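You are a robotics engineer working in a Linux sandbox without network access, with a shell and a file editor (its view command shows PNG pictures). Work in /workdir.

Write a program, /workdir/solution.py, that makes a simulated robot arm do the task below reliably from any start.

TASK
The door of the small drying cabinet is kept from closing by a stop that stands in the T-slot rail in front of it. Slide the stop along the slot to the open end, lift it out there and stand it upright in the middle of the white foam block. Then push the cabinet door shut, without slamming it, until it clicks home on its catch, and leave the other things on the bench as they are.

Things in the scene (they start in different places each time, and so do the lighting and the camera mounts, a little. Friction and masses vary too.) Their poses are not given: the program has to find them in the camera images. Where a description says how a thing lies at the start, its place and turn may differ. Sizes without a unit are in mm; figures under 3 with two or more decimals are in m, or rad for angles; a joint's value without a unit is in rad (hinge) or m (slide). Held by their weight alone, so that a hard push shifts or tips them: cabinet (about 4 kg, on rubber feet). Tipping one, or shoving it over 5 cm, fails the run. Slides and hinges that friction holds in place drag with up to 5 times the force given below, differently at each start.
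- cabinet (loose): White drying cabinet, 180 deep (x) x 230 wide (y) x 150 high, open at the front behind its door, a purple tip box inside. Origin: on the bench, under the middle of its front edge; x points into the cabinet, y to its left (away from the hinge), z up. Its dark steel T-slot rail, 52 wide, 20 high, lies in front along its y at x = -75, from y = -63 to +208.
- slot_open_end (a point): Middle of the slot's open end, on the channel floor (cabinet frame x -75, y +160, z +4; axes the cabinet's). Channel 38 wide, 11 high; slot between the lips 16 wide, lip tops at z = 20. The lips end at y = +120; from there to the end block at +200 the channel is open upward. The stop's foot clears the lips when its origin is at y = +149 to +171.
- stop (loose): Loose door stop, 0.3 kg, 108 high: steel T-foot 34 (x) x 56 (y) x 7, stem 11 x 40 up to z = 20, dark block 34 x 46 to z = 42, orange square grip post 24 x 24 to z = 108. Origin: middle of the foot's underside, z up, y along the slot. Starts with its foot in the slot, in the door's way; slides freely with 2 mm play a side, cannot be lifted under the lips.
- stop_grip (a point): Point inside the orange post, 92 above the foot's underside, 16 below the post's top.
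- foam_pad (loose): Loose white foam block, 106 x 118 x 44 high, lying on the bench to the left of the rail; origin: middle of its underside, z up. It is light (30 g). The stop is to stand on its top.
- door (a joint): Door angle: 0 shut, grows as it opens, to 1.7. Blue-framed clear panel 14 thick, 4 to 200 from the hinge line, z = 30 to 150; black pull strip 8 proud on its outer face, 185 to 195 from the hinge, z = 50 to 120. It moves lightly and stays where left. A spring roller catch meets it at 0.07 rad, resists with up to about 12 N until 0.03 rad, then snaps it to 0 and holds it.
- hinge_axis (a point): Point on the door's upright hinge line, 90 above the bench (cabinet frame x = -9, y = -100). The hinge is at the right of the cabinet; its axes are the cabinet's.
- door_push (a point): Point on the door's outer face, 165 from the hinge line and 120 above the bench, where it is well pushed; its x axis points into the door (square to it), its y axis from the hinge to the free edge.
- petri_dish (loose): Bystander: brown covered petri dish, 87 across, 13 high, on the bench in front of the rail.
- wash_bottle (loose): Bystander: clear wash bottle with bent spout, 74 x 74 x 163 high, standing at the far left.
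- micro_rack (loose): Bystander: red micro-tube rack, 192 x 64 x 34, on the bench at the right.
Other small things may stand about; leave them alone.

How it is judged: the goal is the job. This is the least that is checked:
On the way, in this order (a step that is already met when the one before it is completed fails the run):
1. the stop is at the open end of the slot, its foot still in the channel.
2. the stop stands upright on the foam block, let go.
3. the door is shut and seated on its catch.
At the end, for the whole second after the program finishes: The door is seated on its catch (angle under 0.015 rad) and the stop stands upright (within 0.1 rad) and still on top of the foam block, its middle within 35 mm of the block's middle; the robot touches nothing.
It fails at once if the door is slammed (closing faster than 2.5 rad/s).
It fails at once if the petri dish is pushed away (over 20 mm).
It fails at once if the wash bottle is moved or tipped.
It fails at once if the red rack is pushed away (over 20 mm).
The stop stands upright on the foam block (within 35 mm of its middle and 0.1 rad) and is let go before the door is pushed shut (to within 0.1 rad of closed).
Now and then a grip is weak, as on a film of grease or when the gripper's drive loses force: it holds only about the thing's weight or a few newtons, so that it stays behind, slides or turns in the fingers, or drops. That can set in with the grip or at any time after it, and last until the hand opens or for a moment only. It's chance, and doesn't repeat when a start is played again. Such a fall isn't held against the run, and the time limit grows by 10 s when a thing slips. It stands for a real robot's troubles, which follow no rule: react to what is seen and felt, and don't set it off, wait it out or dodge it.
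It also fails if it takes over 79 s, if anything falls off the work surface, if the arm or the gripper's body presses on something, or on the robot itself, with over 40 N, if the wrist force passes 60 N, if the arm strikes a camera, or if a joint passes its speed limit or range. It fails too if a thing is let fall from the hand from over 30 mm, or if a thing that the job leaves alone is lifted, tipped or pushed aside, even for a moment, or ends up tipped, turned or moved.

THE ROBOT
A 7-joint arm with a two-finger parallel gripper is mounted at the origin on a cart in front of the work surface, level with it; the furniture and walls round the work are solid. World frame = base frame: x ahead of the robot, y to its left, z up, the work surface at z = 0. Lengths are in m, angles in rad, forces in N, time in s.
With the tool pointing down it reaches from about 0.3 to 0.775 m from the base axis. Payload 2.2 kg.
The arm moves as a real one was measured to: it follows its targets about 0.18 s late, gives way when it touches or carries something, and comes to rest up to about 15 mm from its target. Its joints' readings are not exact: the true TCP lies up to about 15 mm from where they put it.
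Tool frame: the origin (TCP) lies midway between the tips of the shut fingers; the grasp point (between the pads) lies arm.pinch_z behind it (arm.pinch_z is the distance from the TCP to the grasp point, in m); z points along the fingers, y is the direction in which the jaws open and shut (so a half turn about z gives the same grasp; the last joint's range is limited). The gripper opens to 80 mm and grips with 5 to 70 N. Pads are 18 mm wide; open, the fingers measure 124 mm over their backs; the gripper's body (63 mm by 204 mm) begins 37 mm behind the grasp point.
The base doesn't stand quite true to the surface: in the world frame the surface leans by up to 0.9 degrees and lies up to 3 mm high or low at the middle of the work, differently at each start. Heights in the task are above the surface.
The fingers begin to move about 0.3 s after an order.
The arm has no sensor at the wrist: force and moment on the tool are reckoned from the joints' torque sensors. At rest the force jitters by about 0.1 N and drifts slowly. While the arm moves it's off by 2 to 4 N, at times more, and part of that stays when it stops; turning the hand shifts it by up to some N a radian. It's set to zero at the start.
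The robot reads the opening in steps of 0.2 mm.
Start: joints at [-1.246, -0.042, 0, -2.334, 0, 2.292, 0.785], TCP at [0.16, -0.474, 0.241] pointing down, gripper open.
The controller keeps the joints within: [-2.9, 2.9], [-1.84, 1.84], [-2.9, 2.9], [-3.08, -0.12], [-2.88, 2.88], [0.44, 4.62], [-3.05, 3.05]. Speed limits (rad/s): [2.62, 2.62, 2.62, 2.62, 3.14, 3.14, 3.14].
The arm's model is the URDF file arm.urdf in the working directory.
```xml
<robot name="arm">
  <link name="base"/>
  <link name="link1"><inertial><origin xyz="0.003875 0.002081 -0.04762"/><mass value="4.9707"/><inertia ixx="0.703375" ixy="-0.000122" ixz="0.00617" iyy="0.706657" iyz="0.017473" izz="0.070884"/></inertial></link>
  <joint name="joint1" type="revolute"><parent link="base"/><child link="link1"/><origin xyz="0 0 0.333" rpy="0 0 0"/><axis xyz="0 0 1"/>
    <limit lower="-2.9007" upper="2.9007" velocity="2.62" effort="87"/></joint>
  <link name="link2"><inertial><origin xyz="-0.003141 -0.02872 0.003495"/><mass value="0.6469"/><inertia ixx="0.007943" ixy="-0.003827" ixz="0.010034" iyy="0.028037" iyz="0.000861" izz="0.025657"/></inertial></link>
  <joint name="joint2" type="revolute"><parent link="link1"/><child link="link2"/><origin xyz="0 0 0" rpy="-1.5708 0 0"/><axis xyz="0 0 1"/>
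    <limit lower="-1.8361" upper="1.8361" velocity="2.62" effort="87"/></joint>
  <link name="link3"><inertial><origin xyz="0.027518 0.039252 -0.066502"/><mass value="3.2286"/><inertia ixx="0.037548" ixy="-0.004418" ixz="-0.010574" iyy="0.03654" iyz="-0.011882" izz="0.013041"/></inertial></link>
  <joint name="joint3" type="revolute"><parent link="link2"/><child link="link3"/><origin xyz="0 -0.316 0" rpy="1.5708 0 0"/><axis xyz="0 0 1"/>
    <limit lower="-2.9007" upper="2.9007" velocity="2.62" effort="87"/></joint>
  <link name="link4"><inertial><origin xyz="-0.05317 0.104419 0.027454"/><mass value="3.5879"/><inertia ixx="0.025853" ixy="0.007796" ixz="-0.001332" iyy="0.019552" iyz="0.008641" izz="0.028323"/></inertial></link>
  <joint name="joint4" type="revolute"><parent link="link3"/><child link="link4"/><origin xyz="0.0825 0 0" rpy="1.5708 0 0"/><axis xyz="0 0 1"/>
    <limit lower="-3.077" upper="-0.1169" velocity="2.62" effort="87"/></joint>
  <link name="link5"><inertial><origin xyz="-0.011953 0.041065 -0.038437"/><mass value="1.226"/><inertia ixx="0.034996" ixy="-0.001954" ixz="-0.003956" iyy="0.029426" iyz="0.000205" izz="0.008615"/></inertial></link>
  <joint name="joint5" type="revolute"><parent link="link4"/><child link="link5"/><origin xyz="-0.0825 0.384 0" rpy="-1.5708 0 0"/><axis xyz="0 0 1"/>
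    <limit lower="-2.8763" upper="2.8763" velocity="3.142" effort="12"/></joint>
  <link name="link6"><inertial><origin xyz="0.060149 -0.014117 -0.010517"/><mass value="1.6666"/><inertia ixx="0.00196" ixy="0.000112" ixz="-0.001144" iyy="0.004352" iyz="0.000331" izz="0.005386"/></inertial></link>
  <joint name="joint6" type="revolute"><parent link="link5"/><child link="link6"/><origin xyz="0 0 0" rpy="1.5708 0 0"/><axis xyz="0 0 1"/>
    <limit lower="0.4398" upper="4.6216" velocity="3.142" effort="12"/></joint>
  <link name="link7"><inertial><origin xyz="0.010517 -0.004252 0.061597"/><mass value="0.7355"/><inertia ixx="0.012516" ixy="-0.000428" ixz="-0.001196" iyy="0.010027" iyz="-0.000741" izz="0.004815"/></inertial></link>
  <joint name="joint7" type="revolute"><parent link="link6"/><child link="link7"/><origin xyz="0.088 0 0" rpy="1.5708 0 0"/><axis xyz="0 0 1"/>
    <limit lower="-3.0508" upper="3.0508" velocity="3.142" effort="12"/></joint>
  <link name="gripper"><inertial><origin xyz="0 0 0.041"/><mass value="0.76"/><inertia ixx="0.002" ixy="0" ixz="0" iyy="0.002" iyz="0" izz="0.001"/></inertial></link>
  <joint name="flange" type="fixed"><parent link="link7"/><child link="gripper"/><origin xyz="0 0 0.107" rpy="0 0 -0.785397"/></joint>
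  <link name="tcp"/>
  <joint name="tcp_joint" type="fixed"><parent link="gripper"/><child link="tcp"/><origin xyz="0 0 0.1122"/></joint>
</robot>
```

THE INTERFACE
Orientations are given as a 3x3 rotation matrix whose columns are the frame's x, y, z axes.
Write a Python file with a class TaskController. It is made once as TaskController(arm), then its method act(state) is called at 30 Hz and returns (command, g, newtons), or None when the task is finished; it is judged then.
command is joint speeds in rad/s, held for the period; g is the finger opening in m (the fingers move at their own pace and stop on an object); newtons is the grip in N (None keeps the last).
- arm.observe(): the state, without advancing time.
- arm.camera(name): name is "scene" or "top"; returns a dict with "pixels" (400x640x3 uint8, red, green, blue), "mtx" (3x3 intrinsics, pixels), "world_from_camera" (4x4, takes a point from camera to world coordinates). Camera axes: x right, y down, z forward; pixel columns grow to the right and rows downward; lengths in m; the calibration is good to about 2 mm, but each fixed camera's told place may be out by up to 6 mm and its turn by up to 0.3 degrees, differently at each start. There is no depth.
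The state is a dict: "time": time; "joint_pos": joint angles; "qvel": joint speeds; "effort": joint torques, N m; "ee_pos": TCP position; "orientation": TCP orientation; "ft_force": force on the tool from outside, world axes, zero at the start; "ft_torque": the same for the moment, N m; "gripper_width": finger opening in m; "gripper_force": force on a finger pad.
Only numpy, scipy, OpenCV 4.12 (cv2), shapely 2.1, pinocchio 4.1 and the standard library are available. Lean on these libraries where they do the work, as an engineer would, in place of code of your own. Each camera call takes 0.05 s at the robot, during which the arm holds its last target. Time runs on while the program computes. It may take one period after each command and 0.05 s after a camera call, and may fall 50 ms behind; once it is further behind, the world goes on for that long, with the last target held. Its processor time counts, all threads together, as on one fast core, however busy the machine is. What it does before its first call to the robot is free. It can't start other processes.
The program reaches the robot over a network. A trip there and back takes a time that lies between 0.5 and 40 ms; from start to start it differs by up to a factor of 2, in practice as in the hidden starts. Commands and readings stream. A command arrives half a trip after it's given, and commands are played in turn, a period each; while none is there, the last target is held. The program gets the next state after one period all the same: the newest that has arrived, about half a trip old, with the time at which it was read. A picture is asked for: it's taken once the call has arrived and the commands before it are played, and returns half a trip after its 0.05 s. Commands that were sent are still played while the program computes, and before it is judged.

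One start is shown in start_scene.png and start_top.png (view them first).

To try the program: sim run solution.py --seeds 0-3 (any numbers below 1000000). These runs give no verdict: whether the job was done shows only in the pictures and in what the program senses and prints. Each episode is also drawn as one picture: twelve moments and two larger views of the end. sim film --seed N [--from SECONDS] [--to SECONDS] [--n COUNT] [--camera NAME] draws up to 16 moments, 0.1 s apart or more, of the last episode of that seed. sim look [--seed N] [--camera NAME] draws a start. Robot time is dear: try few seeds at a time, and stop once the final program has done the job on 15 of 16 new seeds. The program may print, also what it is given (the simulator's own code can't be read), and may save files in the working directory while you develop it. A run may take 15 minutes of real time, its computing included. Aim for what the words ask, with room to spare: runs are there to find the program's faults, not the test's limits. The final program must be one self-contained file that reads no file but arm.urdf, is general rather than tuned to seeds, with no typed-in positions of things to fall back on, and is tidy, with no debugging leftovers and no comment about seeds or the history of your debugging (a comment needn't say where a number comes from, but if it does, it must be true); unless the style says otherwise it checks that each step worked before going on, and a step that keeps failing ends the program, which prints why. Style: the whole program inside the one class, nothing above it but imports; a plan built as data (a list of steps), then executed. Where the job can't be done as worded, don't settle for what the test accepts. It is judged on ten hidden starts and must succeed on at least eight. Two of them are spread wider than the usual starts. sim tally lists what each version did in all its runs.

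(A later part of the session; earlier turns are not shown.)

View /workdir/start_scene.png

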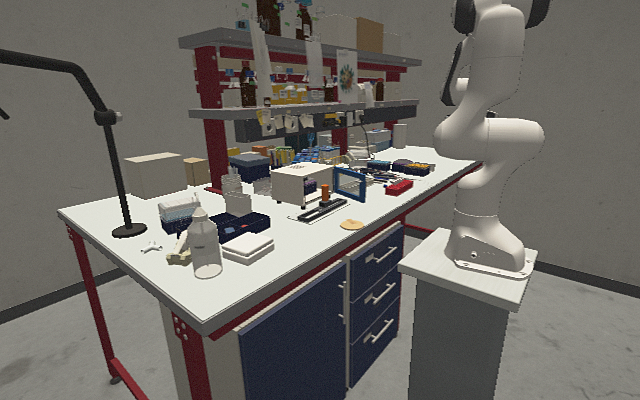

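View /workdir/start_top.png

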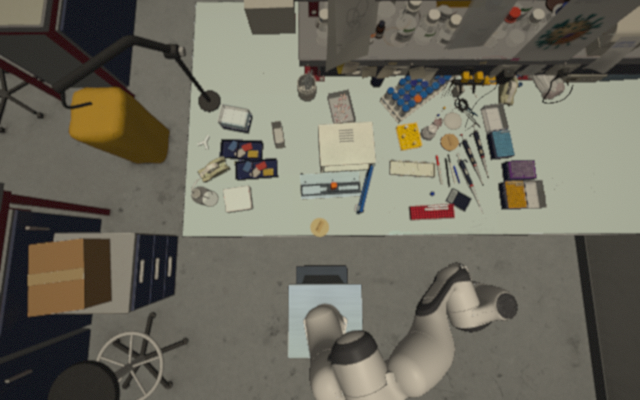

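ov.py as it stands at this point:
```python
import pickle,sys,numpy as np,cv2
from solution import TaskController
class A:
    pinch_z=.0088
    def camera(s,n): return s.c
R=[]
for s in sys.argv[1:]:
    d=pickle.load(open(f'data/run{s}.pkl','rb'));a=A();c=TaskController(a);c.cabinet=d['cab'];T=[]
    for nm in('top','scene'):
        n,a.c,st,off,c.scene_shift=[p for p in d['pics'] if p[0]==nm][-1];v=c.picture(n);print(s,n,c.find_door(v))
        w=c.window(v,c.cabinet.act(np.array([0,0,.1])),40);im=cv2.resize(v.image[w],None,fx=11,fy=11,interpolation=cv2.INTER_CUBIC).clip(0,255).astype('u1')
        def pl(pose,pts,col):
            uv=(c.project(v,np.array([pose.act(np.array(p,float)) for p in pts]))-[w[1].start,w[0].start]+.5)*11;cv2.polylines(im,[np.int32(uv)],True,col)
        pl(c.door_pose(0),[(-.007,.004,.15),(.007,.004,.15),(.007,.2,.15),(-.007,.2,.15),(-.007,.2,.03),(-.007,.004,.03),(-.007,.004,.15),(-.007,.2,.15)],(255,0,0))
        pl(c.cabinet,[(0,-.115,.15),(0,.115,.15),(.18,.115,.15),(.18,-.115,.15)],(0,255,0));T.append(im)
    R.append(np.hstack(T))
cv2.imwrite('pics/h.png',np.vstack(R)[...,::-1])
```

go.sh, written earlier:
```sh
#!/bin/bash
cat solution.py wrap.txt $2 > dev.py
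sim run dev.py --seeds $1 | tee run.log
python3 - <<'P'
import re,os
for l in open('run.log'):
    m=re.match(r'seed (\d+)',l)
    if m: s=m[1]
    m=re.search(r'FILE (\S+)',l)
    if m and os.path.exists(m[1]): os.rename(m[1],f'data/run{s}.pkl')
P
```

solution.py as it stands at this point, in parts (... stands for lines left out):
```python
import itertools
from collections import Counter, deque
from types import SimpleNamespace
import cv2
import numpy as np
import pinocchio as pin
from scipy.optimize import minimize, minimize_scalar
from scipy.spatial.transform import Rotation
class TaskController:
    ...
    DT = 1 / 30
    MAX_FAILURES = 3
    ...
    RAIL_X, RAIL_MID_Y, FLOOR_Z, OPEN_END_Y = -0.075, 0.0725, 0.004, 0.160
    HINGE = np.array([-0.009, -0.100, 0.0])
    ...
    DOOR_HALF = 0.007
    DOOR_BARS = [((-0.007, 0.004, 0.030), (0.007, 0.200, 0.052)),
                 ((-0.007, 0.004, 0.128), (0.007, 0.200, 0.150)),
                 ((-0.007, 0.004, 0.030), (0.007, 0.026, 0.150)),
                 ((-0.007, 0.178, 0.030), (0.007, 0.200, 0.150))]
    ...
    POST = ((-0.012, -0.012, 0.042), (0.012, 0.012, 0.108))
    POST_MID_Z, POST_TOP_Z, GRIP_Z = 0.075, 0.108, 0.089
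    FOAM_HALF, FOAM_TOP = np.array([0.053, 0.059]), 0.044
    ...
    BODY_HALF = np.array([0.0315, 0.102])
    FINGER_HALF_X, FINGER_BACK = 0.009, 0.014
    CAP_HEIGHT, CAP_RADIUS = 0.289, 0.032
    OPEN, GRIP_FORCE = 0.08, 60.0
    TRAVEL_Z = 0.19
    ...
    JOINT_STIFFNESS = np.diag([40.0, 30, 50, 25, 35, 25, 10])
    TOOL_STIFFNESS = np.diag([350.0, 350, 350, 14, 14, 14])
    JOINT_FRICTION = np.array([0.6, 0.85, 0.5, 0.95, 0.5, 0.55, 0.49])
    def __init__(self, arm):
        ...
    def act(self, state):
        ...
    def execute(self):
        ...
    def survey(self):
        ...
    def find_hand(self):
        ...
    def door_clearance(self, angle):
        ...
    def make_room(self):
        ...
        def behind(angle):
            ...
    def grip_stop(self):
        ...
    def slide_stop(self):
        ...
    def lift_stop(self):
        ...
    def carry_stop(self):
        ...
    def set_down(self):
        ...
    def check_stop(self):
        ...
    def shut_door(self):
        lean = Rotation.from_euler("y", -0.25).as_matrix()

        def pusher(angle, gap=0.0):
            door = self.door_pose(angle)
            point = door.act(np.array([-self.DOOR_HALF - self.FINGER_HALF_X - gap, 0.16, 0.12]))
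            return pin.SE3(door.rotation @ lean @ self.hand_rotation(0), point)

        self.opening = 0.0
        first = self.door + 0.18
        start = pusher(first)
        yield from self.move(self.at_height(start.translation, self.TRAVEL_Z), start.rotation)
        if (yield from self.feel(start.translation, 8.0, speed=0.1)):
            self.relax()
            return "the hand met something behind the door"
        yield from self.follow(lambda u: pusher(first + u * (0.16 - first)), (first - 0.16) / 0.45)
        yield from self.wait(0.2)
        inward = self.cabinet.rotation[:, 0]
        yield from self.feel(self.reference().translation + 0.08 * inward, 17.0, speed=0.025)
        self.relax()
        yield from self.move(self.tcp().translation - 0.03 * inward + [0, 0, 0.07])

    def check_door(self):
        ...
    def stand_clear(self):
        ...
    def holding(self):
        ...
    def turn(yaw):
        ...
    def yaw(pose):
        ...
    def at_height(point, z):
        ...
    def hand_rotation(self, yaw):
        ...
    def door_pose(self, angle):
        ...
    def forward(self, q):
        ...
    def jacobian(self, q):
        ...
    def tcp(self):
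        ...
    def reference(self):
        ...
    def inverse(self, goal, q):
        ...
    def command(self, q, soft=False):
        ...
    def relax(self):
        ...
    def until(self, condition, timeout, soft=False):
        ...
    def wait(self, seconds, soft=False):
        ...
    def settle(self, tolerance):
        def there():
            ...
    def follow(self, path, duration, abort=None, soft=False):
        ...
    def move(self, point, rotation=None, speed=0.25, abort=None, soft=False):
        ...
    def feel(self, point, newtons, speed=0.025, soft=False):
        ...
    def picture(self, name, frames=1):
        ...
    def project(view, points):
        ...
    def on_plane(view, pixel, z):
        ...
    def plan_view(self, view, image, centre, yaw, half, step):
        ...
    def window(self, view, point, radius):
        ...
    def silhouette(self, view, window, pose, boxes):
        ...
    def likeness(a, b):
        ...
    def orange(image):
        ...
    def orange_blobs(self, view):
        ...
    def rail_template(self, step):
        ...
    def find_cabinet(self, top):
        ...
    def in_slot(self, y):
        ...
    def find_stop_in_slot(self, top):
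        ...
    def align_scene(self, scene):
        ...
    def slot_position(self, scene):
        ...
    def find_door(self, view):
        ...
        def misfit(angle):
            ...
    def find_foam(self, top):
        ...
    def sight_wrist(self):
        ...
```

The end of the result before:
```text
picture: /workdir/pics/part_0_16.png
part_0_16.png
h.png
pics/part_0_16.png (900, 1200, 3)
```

```bash
cd /workdir; python3 -c "
import cv2,numpy as np
a=cv2.imread('pics/part_0_16.png');T=[cv2.resize(a[y+150:y+260,x+240:x+370],None,fx=7,fy=7,interpolation=cv2.INTER_CUBIC) for y in(0,450) for x in (0,600)]
cv2.imwrite('pics/h.png',np.vstack([np.hstack(T[:2]),np.hstack(T[2:])]))"
```

View /workdir/pics/h.png

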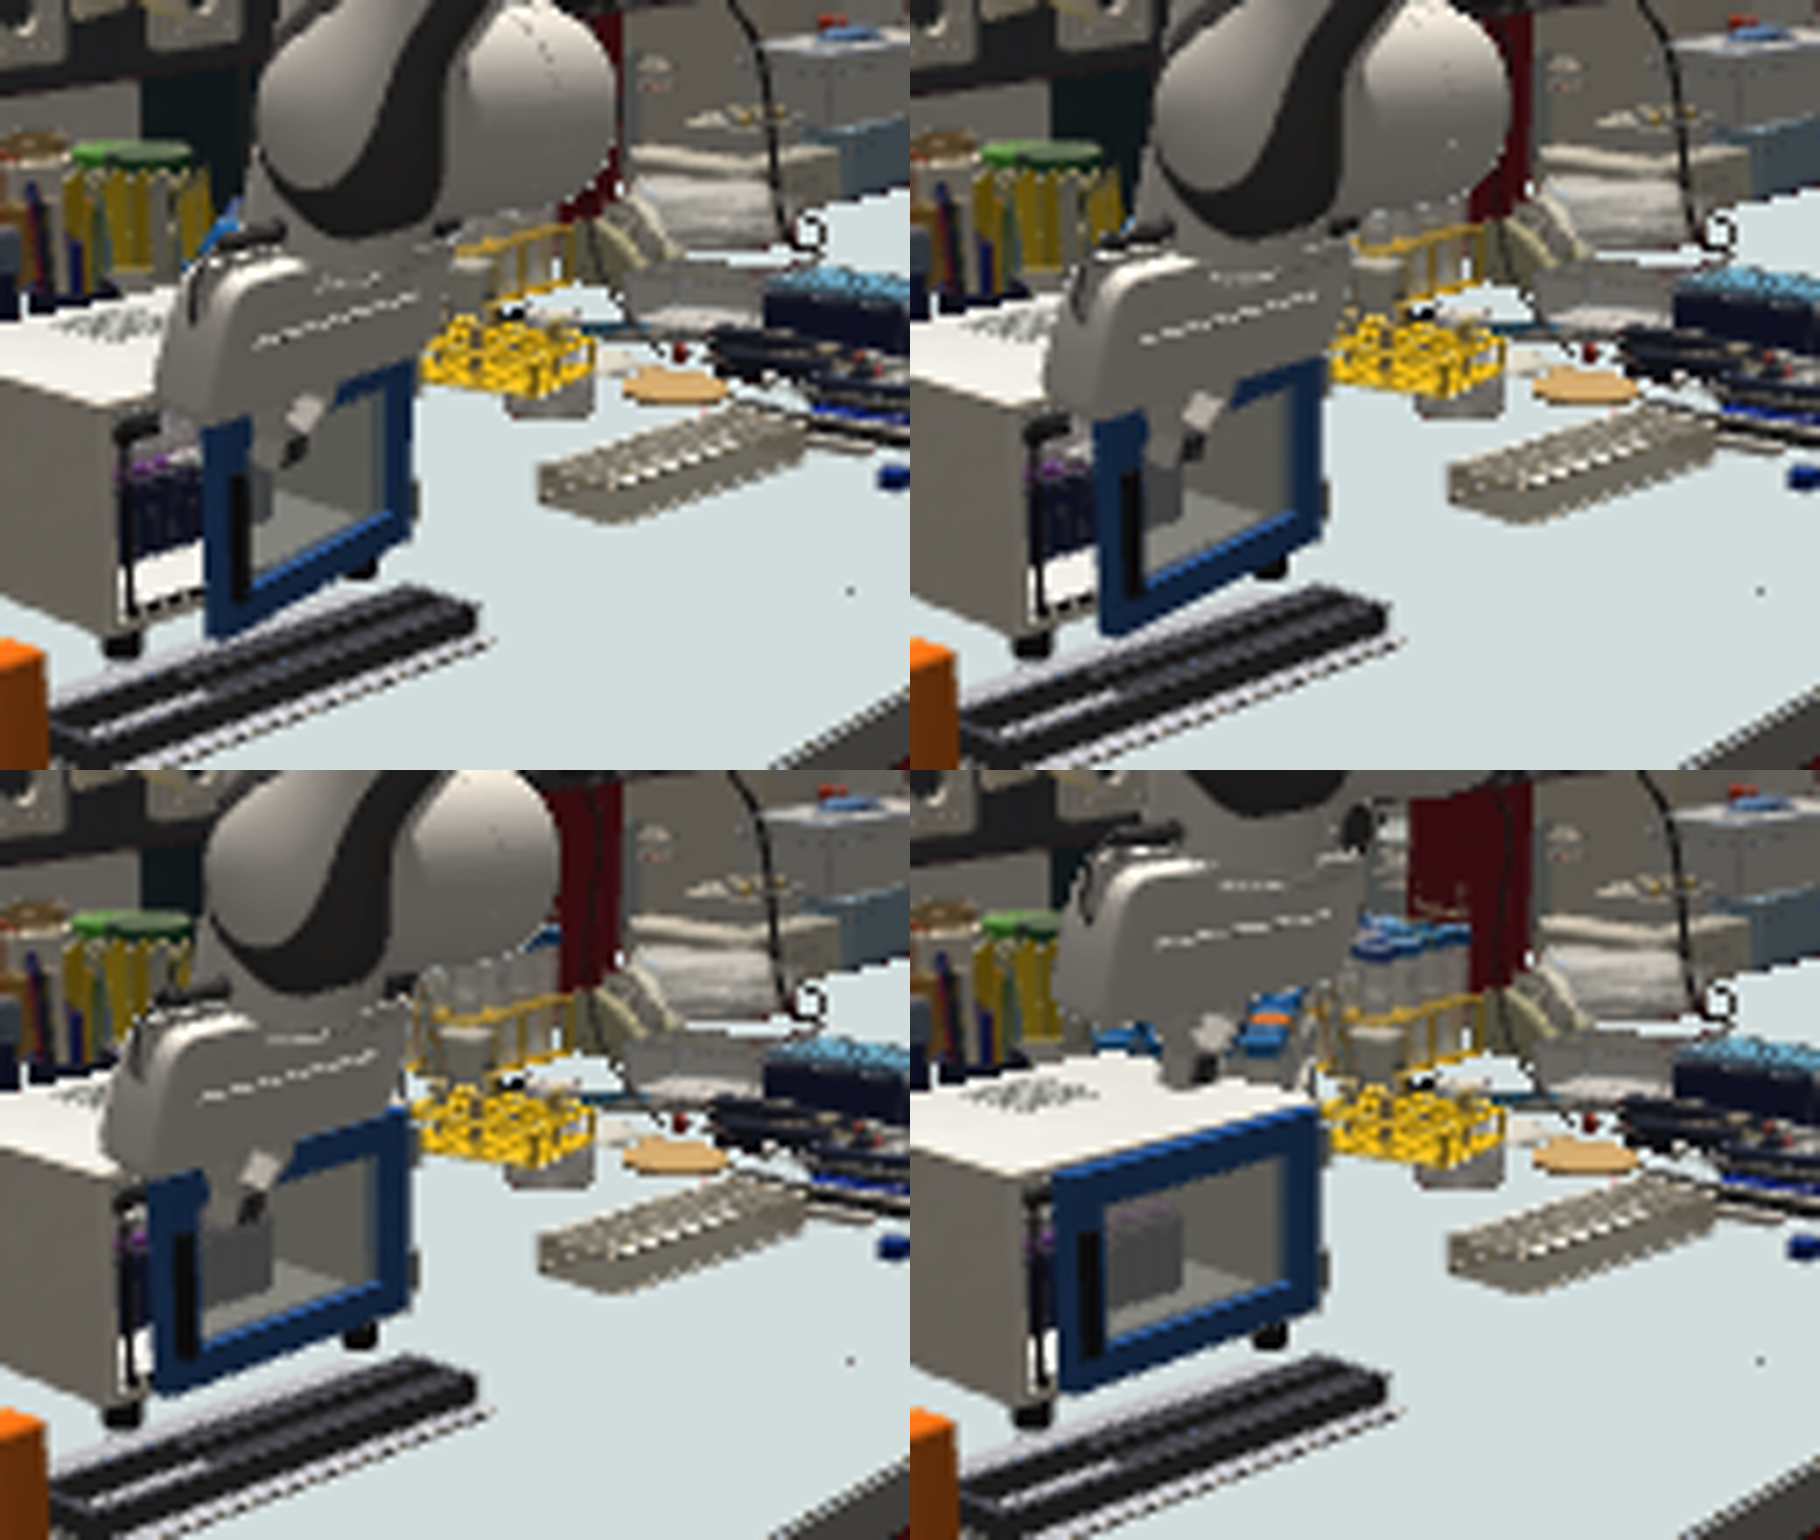

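```bash
cd /workdir; sed -i 's/gap, 0.16, 0.12\]/gap, 0.165, 0.133]/; s/0.08 \* inward, 17.0, speed=0.025/0.08 * inward, 24.0, speed=0.02/' solution.py; ./go.sh 0; python3 - <<'E'
import pickle,numpy as np
np.set_printoptions(precision=1,suppress=True,linewidth=200,floatmode='fixed')
d=pickle.load(open('data/run0.pkl','rb'));C=d['cab']
for st,ref,tcp,trim,q in d['log'][-175:-75]:
    print('%.2f'%st['time'],C.actInv(tcp)*1000,'F',C.rotation.T@st['ft_force'],'T',C.rotation.T@st['ft_torque']*10,'%.1f'%st['gripper_force'])
E
```

```text
seed 0: ran (36.2 s, 0.12 s of it while the program computed)
  peaks (forces smoothed over 0.04 s; joint_speed as a share of its limit): {'wrist_N': 26.31, 'joint_speed': 0.36}
  printed:
      0.0 s  survey the bench: done
      5.9 s  find the hand: done
      5.9 s  make room beside the door: done
      9.8 s  grip the stop: done
     12.3 s  slide the stop to the open end: done
     14.7 s  lift the stop: done
     18.1 s  carry the stop to the foam: done
     21.1 s  stand the stop on the foam: done
     23.3 s  check the stop: done
     33.0 s  push the door shut: done
     34.8 s  check the door: done
    FILE data/r38791.pkl offset [-7.  -2.  10.6] door 0.010
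seed 0 drawn, picture: /workdir/pics/film_24_0.png
1 run
28.95 [-75.7  52.5 132.5] F [-5.1 -3.5 -0.9] T [-7.0 12.5  2.0] 0.3
28.98 [-73.4  53.4 132.4] F [-5.3 -3.6 -1.7] T [-7.7 13.2  1.9] 0.3
29.02 [-71.1  54.3 132.4] F [-5.4 -2.3 -1.1] T [-5.3 13.3  2.4] 0.3
29.05 [-68.9  55.1 132.4] F [-5.2 -2.8 -1.9] T [-6.4 13.1  1.9] 0.3
29.08 [-66.6  55.9 132.3] F [-5.3 -3.1 -1.0] T [-6.3 13.0  1.9] 0.3
29.12 [-64.5  56.6 132.3] F [-5.4 -3.2 -0.6] T [-6.1 13.1  1.9] 0.3
29.15 [-62.4  57.3 132.3] F [-5.0 -3.5 -1.3] T [-6.8 12.9  1.6] 0.2
29.18 [-60.4  58.0 132.2] F [-5.2 -2.5 -1.3] T [-5.2 12.8  1.9] 0.2
29.22 [-58.5  58.5 132.2] F [-5.3 -2.4 -1.6] T [-5.2 13.4  2.1] 0.2
29.25 [-56.7  59.0 132.1] F [-4.7 -2.8 -1.6] T [-5.9 12.2  1.3] 0.2
29.28 [-55.1  59.4 132.1] F [-4.8 -2.2 -2.0] T [-4.8 12.7  1.8] 0.2
29.32 [-53.6  59.7 132.0] F [-4.8 -2.1 -1.2] T [-4.4 12.3  1.8] 0.2
29.35 [-52.3  60.0 131.9] F [-5.0 -2.1 -0.3] T [-4.1 12.4  1.8] 0.2
29.38 [-51.1  60.2 131.8] F [-5.0 -2.3 -1.6] T [-4.7 12.9  1.9] 0.2
29.42 [-50.1  60.3 131.7] F [-4.6 -2.2 -1.4] T [-4.7 12.3  1.6] 0.2
29.45 [-49.4  60.3 131.7] F [-4.7 -2.3 -1.7] T [-4.9 12.2  1.5] 0.2
29.48 [-48.8  60.3 131.7] F [-4.2 -2.3 -1.9] T [-5.0 11.9  1.4] 0.2
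29.52 [-48.6  60.3 131.7] F [-4.5 -2.3 -1.7] T [-4.9 12.0  1.6] 0.2
29.55 [-48.6  60.2 131.7] F [-5.1 -2.1 -1.5] T [-4.3 12.8  2.0] 0.2
29.58 [-48.5  60.0 131.7] F [-5.4 -2.2 -1.8] T [-4.6 13.4  2.0] 0.1
29.62 [-48.5  59.9 131.7] F [-5.3 -2.3 -1.9] T [-4.7 13.1  1.9] 0.2
29.65 [-48.5  59.8 131.7] F [-5.1 -2.4 -2.2] T [-5.0 13.0  1.7] 0.1
29.68 [-48.5  59.8 131.7] F [-4.9 -2.2 -2.0] T [-4.8 12.7  1.7] 0.2
29.72 [-48.5  59.7 131.7] F [-4.8 -2.3 -2.1] T [-4.8 12.5  1.6] 0.2
29.75 [-48.5  59.7 131.7] F [-4.8 -2.1 -1.9] T [-4.6 12.5  1.7] 0.2
29.78 [-48.5  59.7 131.7] F [-5.0 -2.1 -2.0] T [-4.6 12.7  1.8] 0.2
29.82 [-48.5  59.7 131.7] F [-5.0 -2.0 -1.9] T [-4.5 12.7  1.8] 0.2
29.85 [-48.5  59.7 131.7] F [-4.8 -2.0 -2.0] T [-4.5 12.5  1.7] 0.2
29.88 [-48.5  59.7 131.7] F [-4.9 -2.1 -1.9] T [-4.5 12.7  1.8] 0.2
29.92 [-48.5  59.7 131.7] F [-5.0 -2.0 -1.9] T [-4.5 12.7  1.9] 0.2
29.95 [-48.5  59.7 131.7] F [-5.0 -2.1 -1.9] T [-4.6 12.7  1.8] 0.2
29.98 [-48.5  59.8 131.7] F [-4.8 -2.1 -1.8] T [-4.7 12.6  1.7] 0.2
30.02 [-48.5  59.8 131.7] F [-4.9 -2.2 -1.9] T [-4.8 12.6  1.7] 0.2
30.05 [-48.5  59.8 131.7] F [-4.8 -2.2 -1.9] T [-5.0 12.4  1.6] 0.2
30.08 [-48.5  59.8 131.7] F [-4.8 -2.4 -1.9] T [-5.0 12.4  1.6] 0.2
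30.12 [-48.5  59.8 131.7] F [-4.8 -2.3 -1.9] T [-5.0 12.5  1.7] 0.2
30.15 [-48.5  59.8 131.7] F [-4.8 -2.4 -1.8] T [-4.9 12.3  1.5] 0.2
30.18 [-48.5  59.8 131.7] F [-4.8 -2.3 -1.7] T [-4.8 12.4  1.6] 0.2
30.22 [-48.5  59.8 131.7] F [-4.7 -2.4 -1.8] T [-4.9 12.3  1.6] 0.2
30.25 [-48.5  59.8 131.7] F [-4.7 -2.3 -1.8] T [-4.8 12.1  1.6] 0.1
30.28 [-48.5  59.8 131.7] F [-4.7 -2.2 -1.7] T [-4.7 11.9  1.6] 0.1
30.32 [-48.5  59.8 131.8] F [-4.6 -2.4 -1.9] T [-4.9 11.9  1.5] 0.1
30.35 [-48.5  59.8 131.9] F [-4.4 -2.3 -2.4] T [-5.1 12.0  1.4] 0.2
30.38 [-48.4  59.8 132.0] F [-4.6 -2.2 -2.7] T [-5.1 12.4  1.5] 0.2
30.42 [-48.4  59.8 132.2] F [-4.4 -2.5 -2.4] T [-5.5 12.1  1.2] 0.2
30.45 [-48.3  59.8 132.4] F [-4.4 -2.4 -2.5] T [-5.2 12.0  1.3] 0.2
30.48 [-48.0  59.8 132.7] F [-4.3 -2.4 -2.3] T [-5.1 11.8  1.1] 0.2
30.52 [-47.7  59.9 133.0] F [-4.3 -2.6 -2.1] T [-5.4 11.9  1.2] 0.2
30.55 [-47.3  59.9 133.4] F [-4.5 -2.8 -2.1] T [-5.5 12.0  1.2] 0.2
30.58 [-46.8  60.0 133.7] F [-4.5 -2.8 -1.9] T [-5.5 11.9  1.1] 0.2
30.62 [-46.2  60.1 134.1] F [-4.2 -2.5 -1.7] T [-5.1 11.4  1.1] 0.2
30.65 [-45.5  60.2 134.3] F [-4.8 -2.5 -1.9] T [-5.3 12.6  1.4] 0.2
30.68 [-44.8  60.3 134.5] F [-5.0 -2.3 -1.5] T [-4.5 12.7  1.6] 0.3
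30.72 [-44.1  60.5 134.6] F [-4.9 -2.1 -1.3] T [-4.2 12.3  1.5] 0.3
30.75 [-43.3  60.6 134.6] F [-5.6 -1.9 -1.1] T [-3.7 13.3  2.0] 0.3
30.78 [-42.5  60.7 134.5] F [-4.7 -2.0 -0.9] T [-3.8 12.0  1.6] 0.3
30.82 [-41.7  60.9 134.5] F [-5.0 -1.9 -0.3] T [-3.1 12.1  1.7] 0.3
30.85 [-40.8  61.0 134.4] F [-4.7 -2.0 -0.2] T [-3.4 11.8  1.6] 0.3
30.88 [-39.8  61.2 134.4] F [-5.3 -2.7 -0.1] T [-4.5 12.6  1.6] 0.3
30.92 [-38.9  61.4 134.4] F [-5.4 -2.6 -0.0] T [-4.2 12.7  1.8] 0.3
30.95 [-38.0  61.5 134.4] F [-5.6 -2.2 -0.3] T [-3.9 13.1  2.0] 0.3
30.98 [-37.0  61.6 134.4] F [-5.2 -2.4 -0.5] T [-4.2 12.7  1.8] 0.3
31.02 [-36.1  61.7 134.4] F [-4.8 -2.5 -0.6] T [-4.4 12.0  1.4] 0.3
31.05 [-35.2  61.7 134.3] F [-4.9 -2.6 -0.9] T [-4.9 12.2  1.4] 0.3
31.08 [-34.4  61.7 134.3] F [-5.3 -2.4 -0.7] T [-4.3 12.8  1.7] 0.3
31.12 [-33.5  61.7 134.2] F [-5.1 -2.4 -0.7] T [-4.2 12.5  1.7] 0.3
31.15 [-32.7  61.6 134.1] F [-4.4 -2.3 -0.2] T [-3.9 11.2  1.3] 0.3
31.18 [-31.9  61.5 134.0] F [-4.6 -2.0 -0.6] T [-3.7 11.5  1.5] 0.3
31.22 [-31.1  61.4 133.9] F [-4.5 -2.3 -1.1] T [-4.4 11.7  1.4] 0.3
31.25 [-30.3  61.4 133.8] F [-4.2 -2.0 -1.3] T [-4.0 11.3  1.3] 0.3
31.28 [-29.5  61.3 133.7] F [-3.8 -2.0 -1.3] T [-4.2 10.6  1.0] 0.3
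31.32 [-28.8  61.3 133.6] F [-4.2 -2.0 -1.4] T [-4.3 11.4  1.3] 0.3
31.35 [-28.1  61.2 133.5] F [-4.4 -2.3 -0.9] T [-4.5 11.5  1.2] 0.3
31.38 [-27.4  61.2 133.4] F [-6.5 -1.5  0.2] T [-2.8 15.3  1.8] 1.4
31.42 [-27.1  61.2 133.3] F [-8.6 -2.1  2.2] T [-4.6 18.6  1.4] 2.5
31.45 [-27.1  61.2 133.4] F [-8.1 -2.0  0.7] T [-3.9 18.2  1.5] 2.0
31.48 [-27.1  61.2 133.5] F [-7.3 -2.0 -0.3] T [-4.2 17.0  1.4] 1.6
31.52 [-27.1  61.2 133.5] F [-8.0 -2.0  0.1] T [-3.8 18.1  1.7] 1.8
31.55 [-27.1  61.2 133.4] F [-9.0 -2.3  0.9] T [-4.6 19.9  1.5] 2.3
31.58 [-27.0  61.2 133.4] F [-9.7 -2.2  1.1] T [-4.4 21.1  1.5] 2.7
31.62 [-27.0  61.2 133.5] F [-10.3  -2.4   1.3] T [-4.4 22.3  1.6] 2.9
31.65 [-26.9  61.1 133.5] F [-10.5  -2.2   1.4] T [-4.0 22.6  1.6] 3.0
31.68 [-26.8  61.2 133.5] F [-11.4  -2.1   1.9] T [-4.1 24.1  1.5] 3.5
31.72 [-26.8  61.1 133.4] F [-12.1  -2.0   2.4] T [-3.9 25.4  1.7] 3.9
31.75 [-26.7  61.1 133.5] F [-12.6  -2.0   2.4] T [-3.9 26.3  1.7] 4.1
31.78 [-26.7  61.1 133.5] F [-13.0  -1.9   2.4] T [-3.6 27.0  1.7] 4.3
31.82 [-26.6  61.1 133.5] F [-13.6  -2.0   3.0] T [-3.6 28.3  1.7] 4.6
31.85 [-26.6  61.1 133.5] F [-14.1  -1.8   3.1] T [-3.4 29.2  1.5] 5.0
31.88 [-26.5  61.1 133.5] F [-14.8  -1.9   3.1] T [-3.6 30.8  1.5] 5.4
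31.92 [-26.5  61.1 133.5] F [-15.7  -1.8   3.7] T [-3.3 32.3  1.6] 5.8
31.95 [-26.4  61.0 133.5] F [-16.8  -1.9   4.1] T [-3.5 34.3  1.5] 6.3
31.98 [-26.3  61.0 133.6] F [-17.7  -1.8   4.4] T [-3.3 36.3  1.5] 6.9
32.02 [-26.2  61.0 133.6] F [-18.2  -1.5   4.7] T [-2.5 37.2  1.7] 7.1
32.05 [-26.0  61.0 133.5] F [-20.2  -1.7   6.1] T [-3.0 40.6  1.7] 8.1
32.08 [-26.0  61.0 133.6] F [-20.7  -1.7   5.9] T [-3.1 41.8  1.6] 8.4
32.12 [-25.9  61.0 133.6] F [-21.5  -1.7   6.1] T [-3.0 43.2  1.6] 8.7
32.15 [-25.9  61.0 133.6] F [-22.5  -1.8   6.7] T [-3.1 45.1  1.6] 9.2
32.18 [-25.4  61.0 133.6] F [-16.6  -1.2   1.6] T [-1.8 34.8  1.7] 5.8
32.22 [-24.3  61.1 133.6] F [-16.2  -0.2   2.5] T [-0.1 33.1  2.7] 5.3
32.25 [-22.5  61.3 133.5] F [-14.9  -0.5   2.6] T [-0.6 30.6  2.4] 4.9
```

```bash
cd /workdir; python3 - <<'E'
import pickle,numpy as np
np.set_printoptions(precision=1,suppress=True,linewidth=200,floatmode='fixed')
d=pickle.load(open('data/run0.pkl','rb'));C=d['cab']
for st,ref,tcp,trim,q in d['log'][-79:-55]:
    print('%.2f'%st['time'],C.actInv(tcp)*1000,'F',C.rotation.T@st['ft_force'],'T',C.rotation.T@st['ft_torque']*10,'%.1f'%st['gripper_force'])
print(C.translation*1000)
E
python3 ov.py 0; cp pics/h.png pics/h2.png; python3 - <<'E'
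import pickle,numpy as np,cv2,itertools
from solution import TaskController
import pinocchio as pin
R=[]
for s in (0,15,16):
    d=pickle.load(open(f'data/run{s}.pkl','rb'));T=[]
    class A:
        pinch_z=.0088
        def camera(s,n): return s.c
    a=A();c=TaskController(a)
    for n,a.c,st,off,c.scene_shift in [p for p in d['pics'] if p[0]=='scene' and 9<p[2]['time']<17][:3]:
        v=c.picture(n);M=pin.SE3(st['orientation'],st['ee_pos']-off);w=c.window(v,M.translation,20)
        im=cv2.resize(v.image[w],None,fx=14,fy=14,interpolation=cv2.INTER_CUBIC).clip(0,255).astype('u1');h=st['gripper_width']/2
        for y in(-h-.008,h):
            uv=(c.project(v,np.array([M.act(np.array([x,y,z])) for x,z in((-.009,0),(.009,0),(.009,-.018),(-.009,-.018))]))-[w[1].start,w[0].start]+.5)*14
            cv2.polylines(im,[np.int32(uv)],True,(0,255,0))
        T.append(im)
    R.append(np.hstack((T+[T[0]*0])[:3]))
cv2.imwrite('pics/h.png',np.vstack(R)[...,::-1])
E
```

View /workdir/pics/h2.png

View /workdir/pics/h.png

```text
32.15 [-25.9  61.0 133.6] F [-22.5  -1.8   6.7] T [-3.1 45.1  1.6] 9.2
32.18 [-25.4  61.0 133.6] F [-16.6  -1.2   1.6] T [-1.8 34.8  1.7] 5.8
32.22 [-24.3  61.1 133.6] F [-16.2  -0.2   2.5] T [-0.1 33.1  2.7] 5.3
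32.25 [-22.5  61.3 133.5] F [-14.9  -0.5   2.6] T [-0.6 30.6  2.4] 4.9
32.28 [-20.2  61.5 133.5] F [-11.9   0.3   2.5] T [ 1.0 24.3  2.8] 3.3
32.32 [-17.3  61.6 133.4] F [-7.2 -0.1 -0.3] T [-0.5 15.5  2.8] 0.7
32.35 [-14.6  61.4 133.1] F [-38.3   2.0  25.2] T [ 6.5 70.0  3.9] 18.7
32.38 [-14.9  61.5 133.0] F [-25.6  -0.6  12.0] T [-1.2 49.0  2.0] 10.6
32.42 [-15.1  61.4 133.2] F [-21.7   0.5   8.5] T [ 0.9 42.5  2.6] 8.7
32.45 [-15.3  61.5 133.3] F [-17.4  -0.5   5.9] T [-1.1 34.8  2.2] 6.6
32.48 [-15.5  61.6 133.4] F [-12.9  -2.4   2.0] T [-5.5 27.6  1.3] 4.3
32.52 [-15.9  61.6 133.5] F [-7.5 -1.7 -1.1] T [-3.6 16.8  2.0] 1.3
32.55 [-16.0  61.5 133.9] F [-5.5 -2.0 -3.1] T [-4.2 14.2  1.7] 0.5
32.58 [-16.0  61.5 134.6] F [-5.0 -2.4 -3.4] T [-5.2 13.5  1.3] 0.5
32.62 [-16.0  61.4 136.0] F [-5.0 -3.4 -3.3] T [-6.3 13.7  1.2] 0.4
32.65 [-16.2  61.3 138.5] F [-3.9 -3.5 -2.8] T [-6.2 11.2  0.9] 0.1
32.68 [-16.5  61.2 142.3] F [-3.9 -2.5 -2.6] T [-4.7 11.0  1.5] 0.0
32.72 [-17.2  61.2 147.5] F [-3.9 -1.8 -2.3] T [-3.4 11.0  1.9] 0.0
32.75 [-18.4  61.3 153.9] F [-3.6 -2.9 -1.6] T [-5.1 10.5  1.3] 0.0
32.78 [-20.1  61.4 161.4] F [-4.6 -3.1 -2.1] T [-5.8 12.3  1.7] 0.0
32.82 [-22.4  61.5 169.5] F [-4.5 -2.7 -1.6] T [-5.2 12.0  1.8] 0.0
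32.85 [-25.1  61.7 178.1] F [-4.7 -2.2 -1.7] T [-4.5 12.2  2.0] 0.0
32.88 [-28.0  61.9 186.4] F [-4.2 -2.1 -0.1] T [-3.9 10.9  1.7] 0.0
32.92 [-31.1  62.1 194.2] F [-4.5 -2.9  0.4] T [-5.4 11.1  1.4] 0.0
[685.3 -78.3   0.0]
0 top -0.0006105665097240554
0 scene 0.010670370028091111
```

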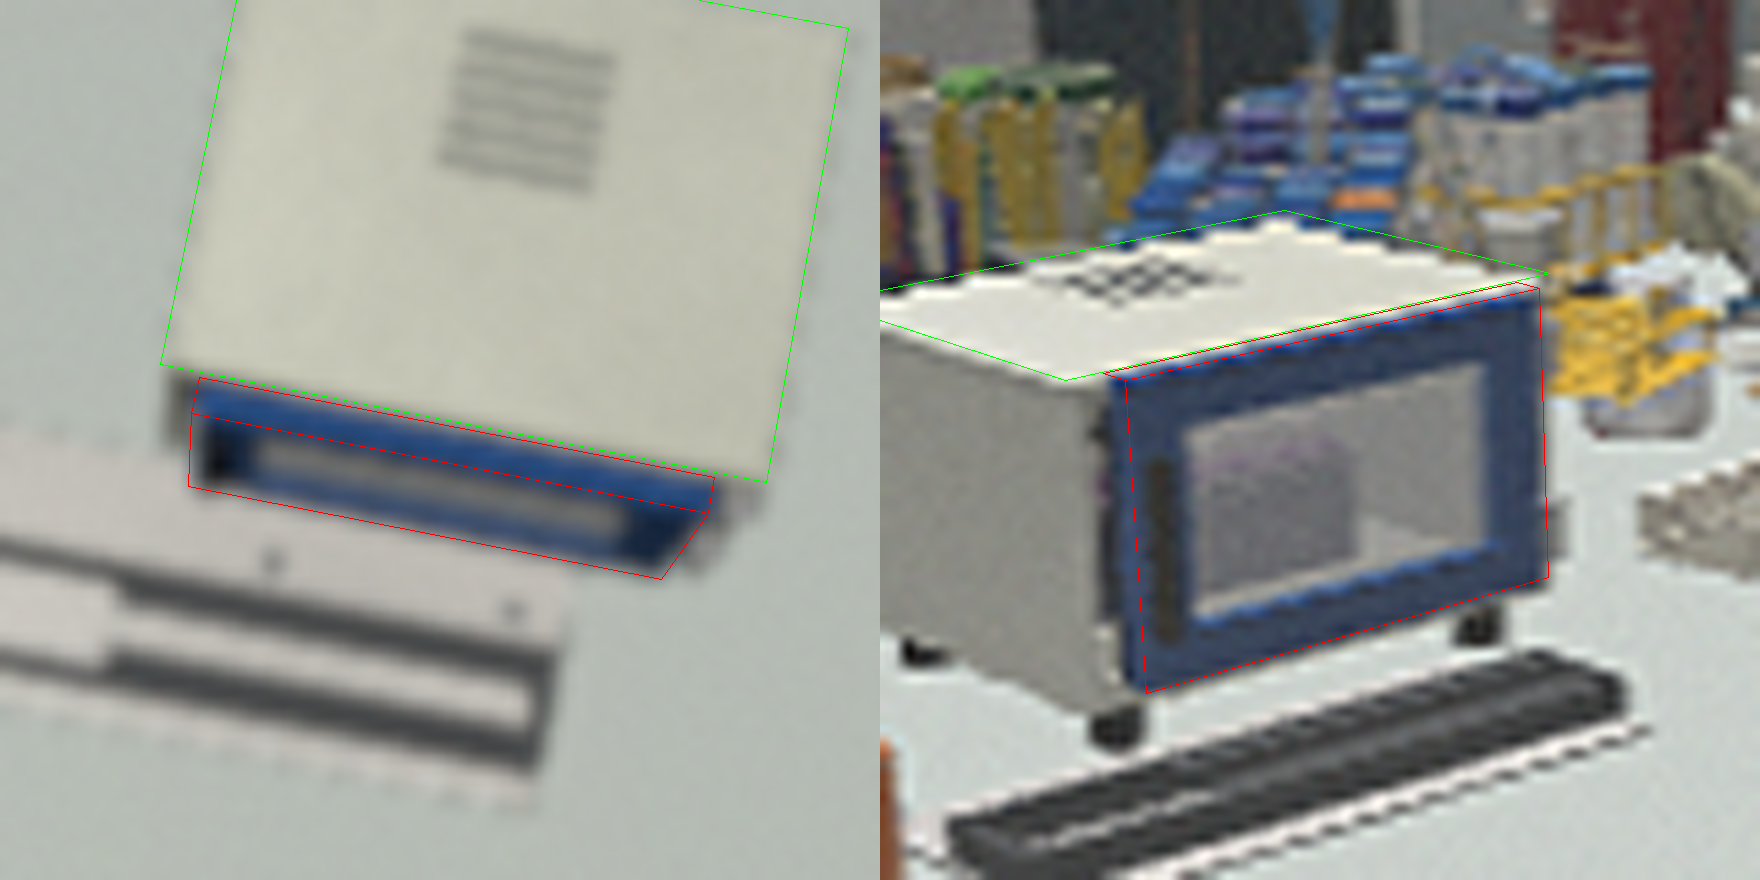

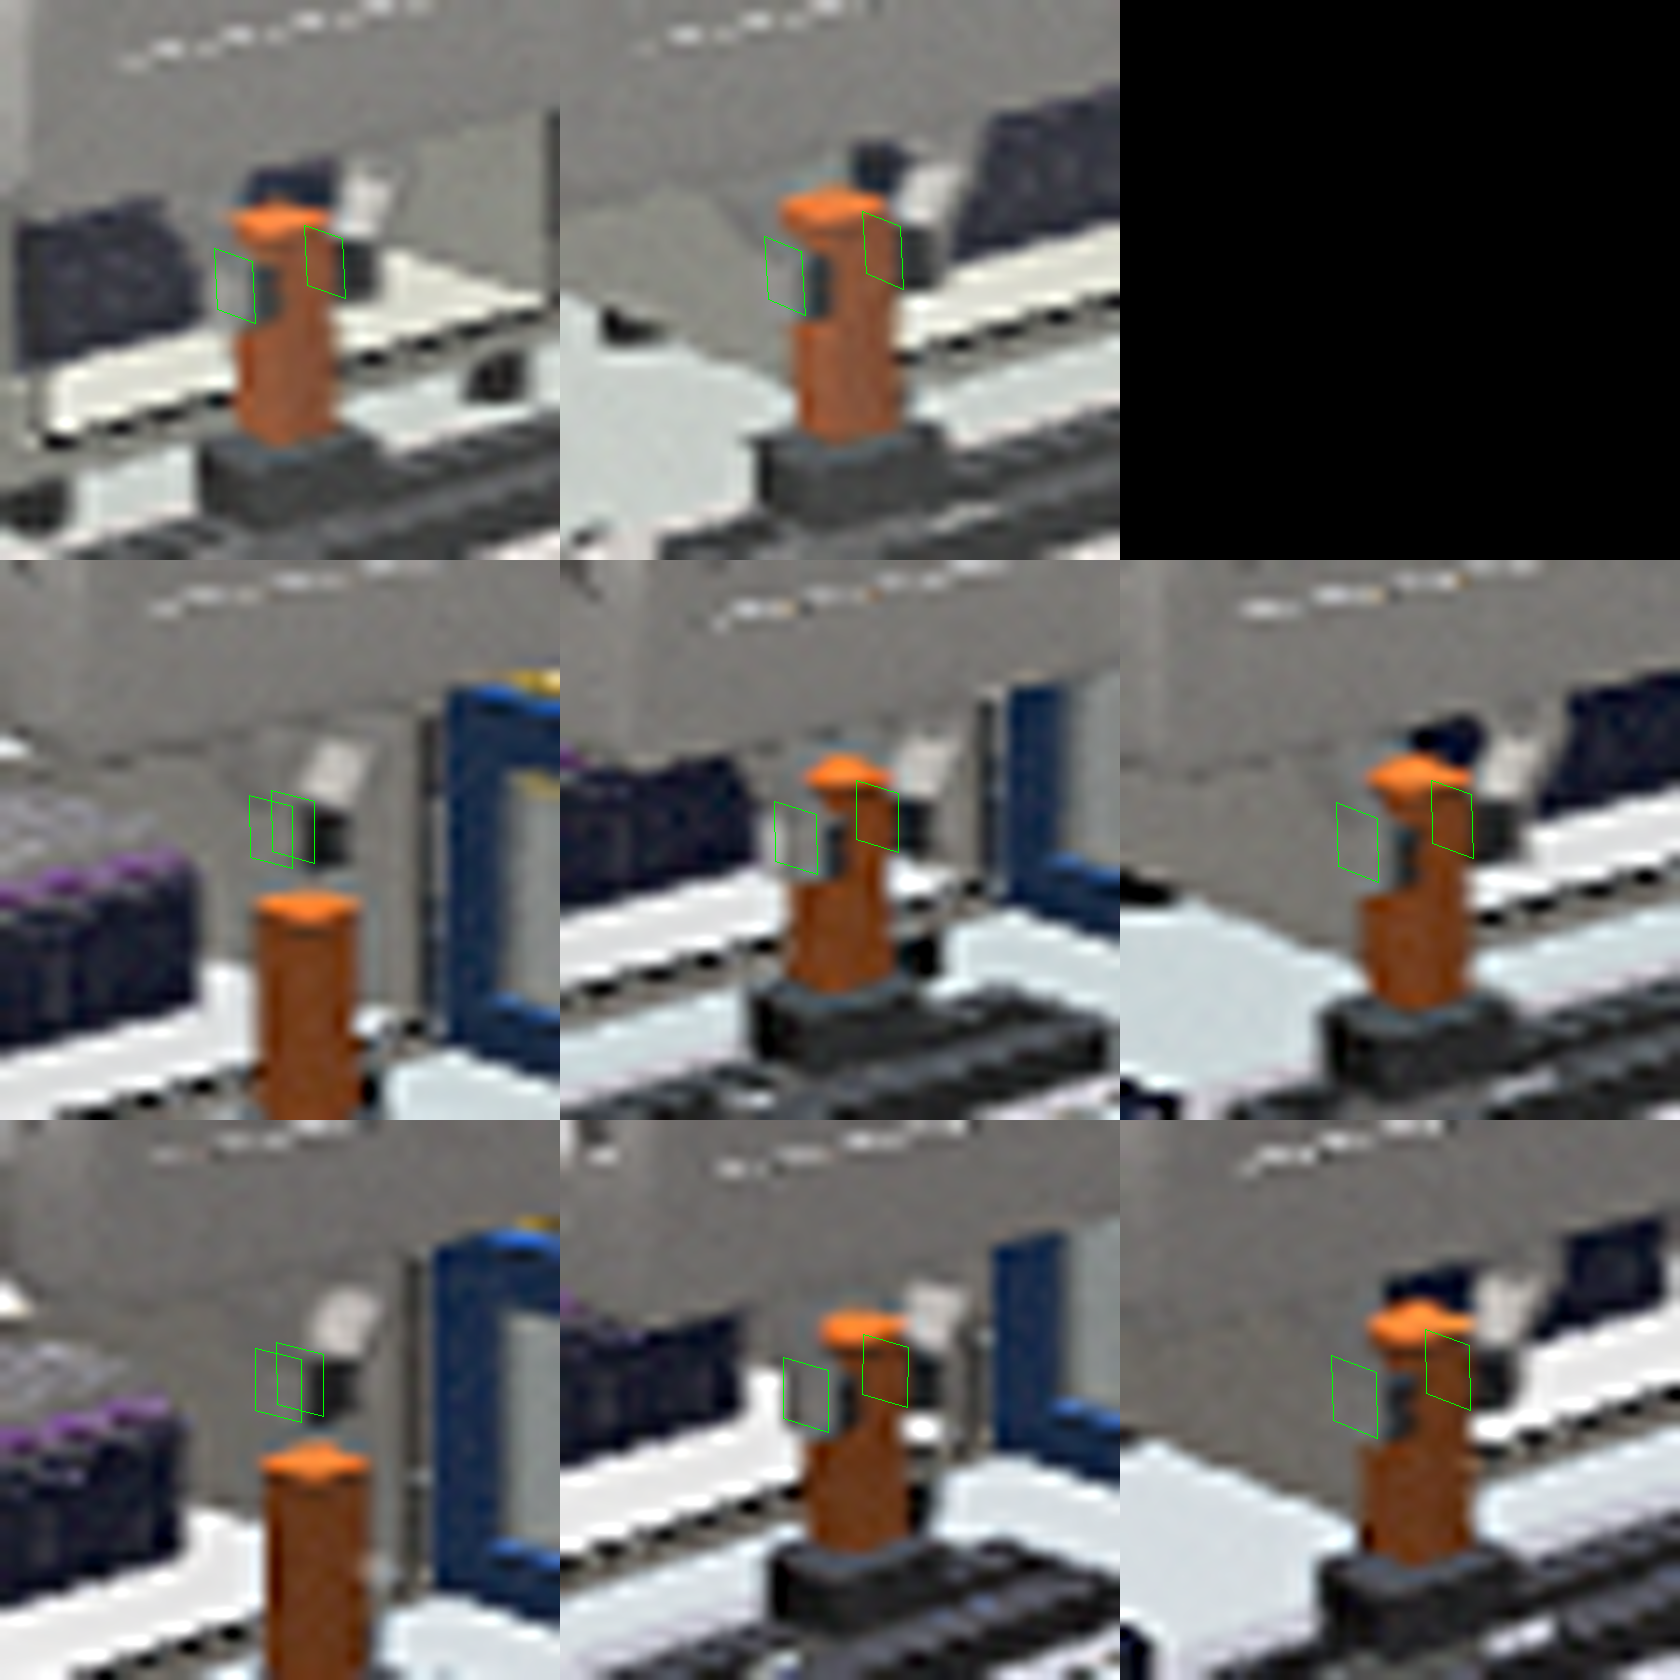

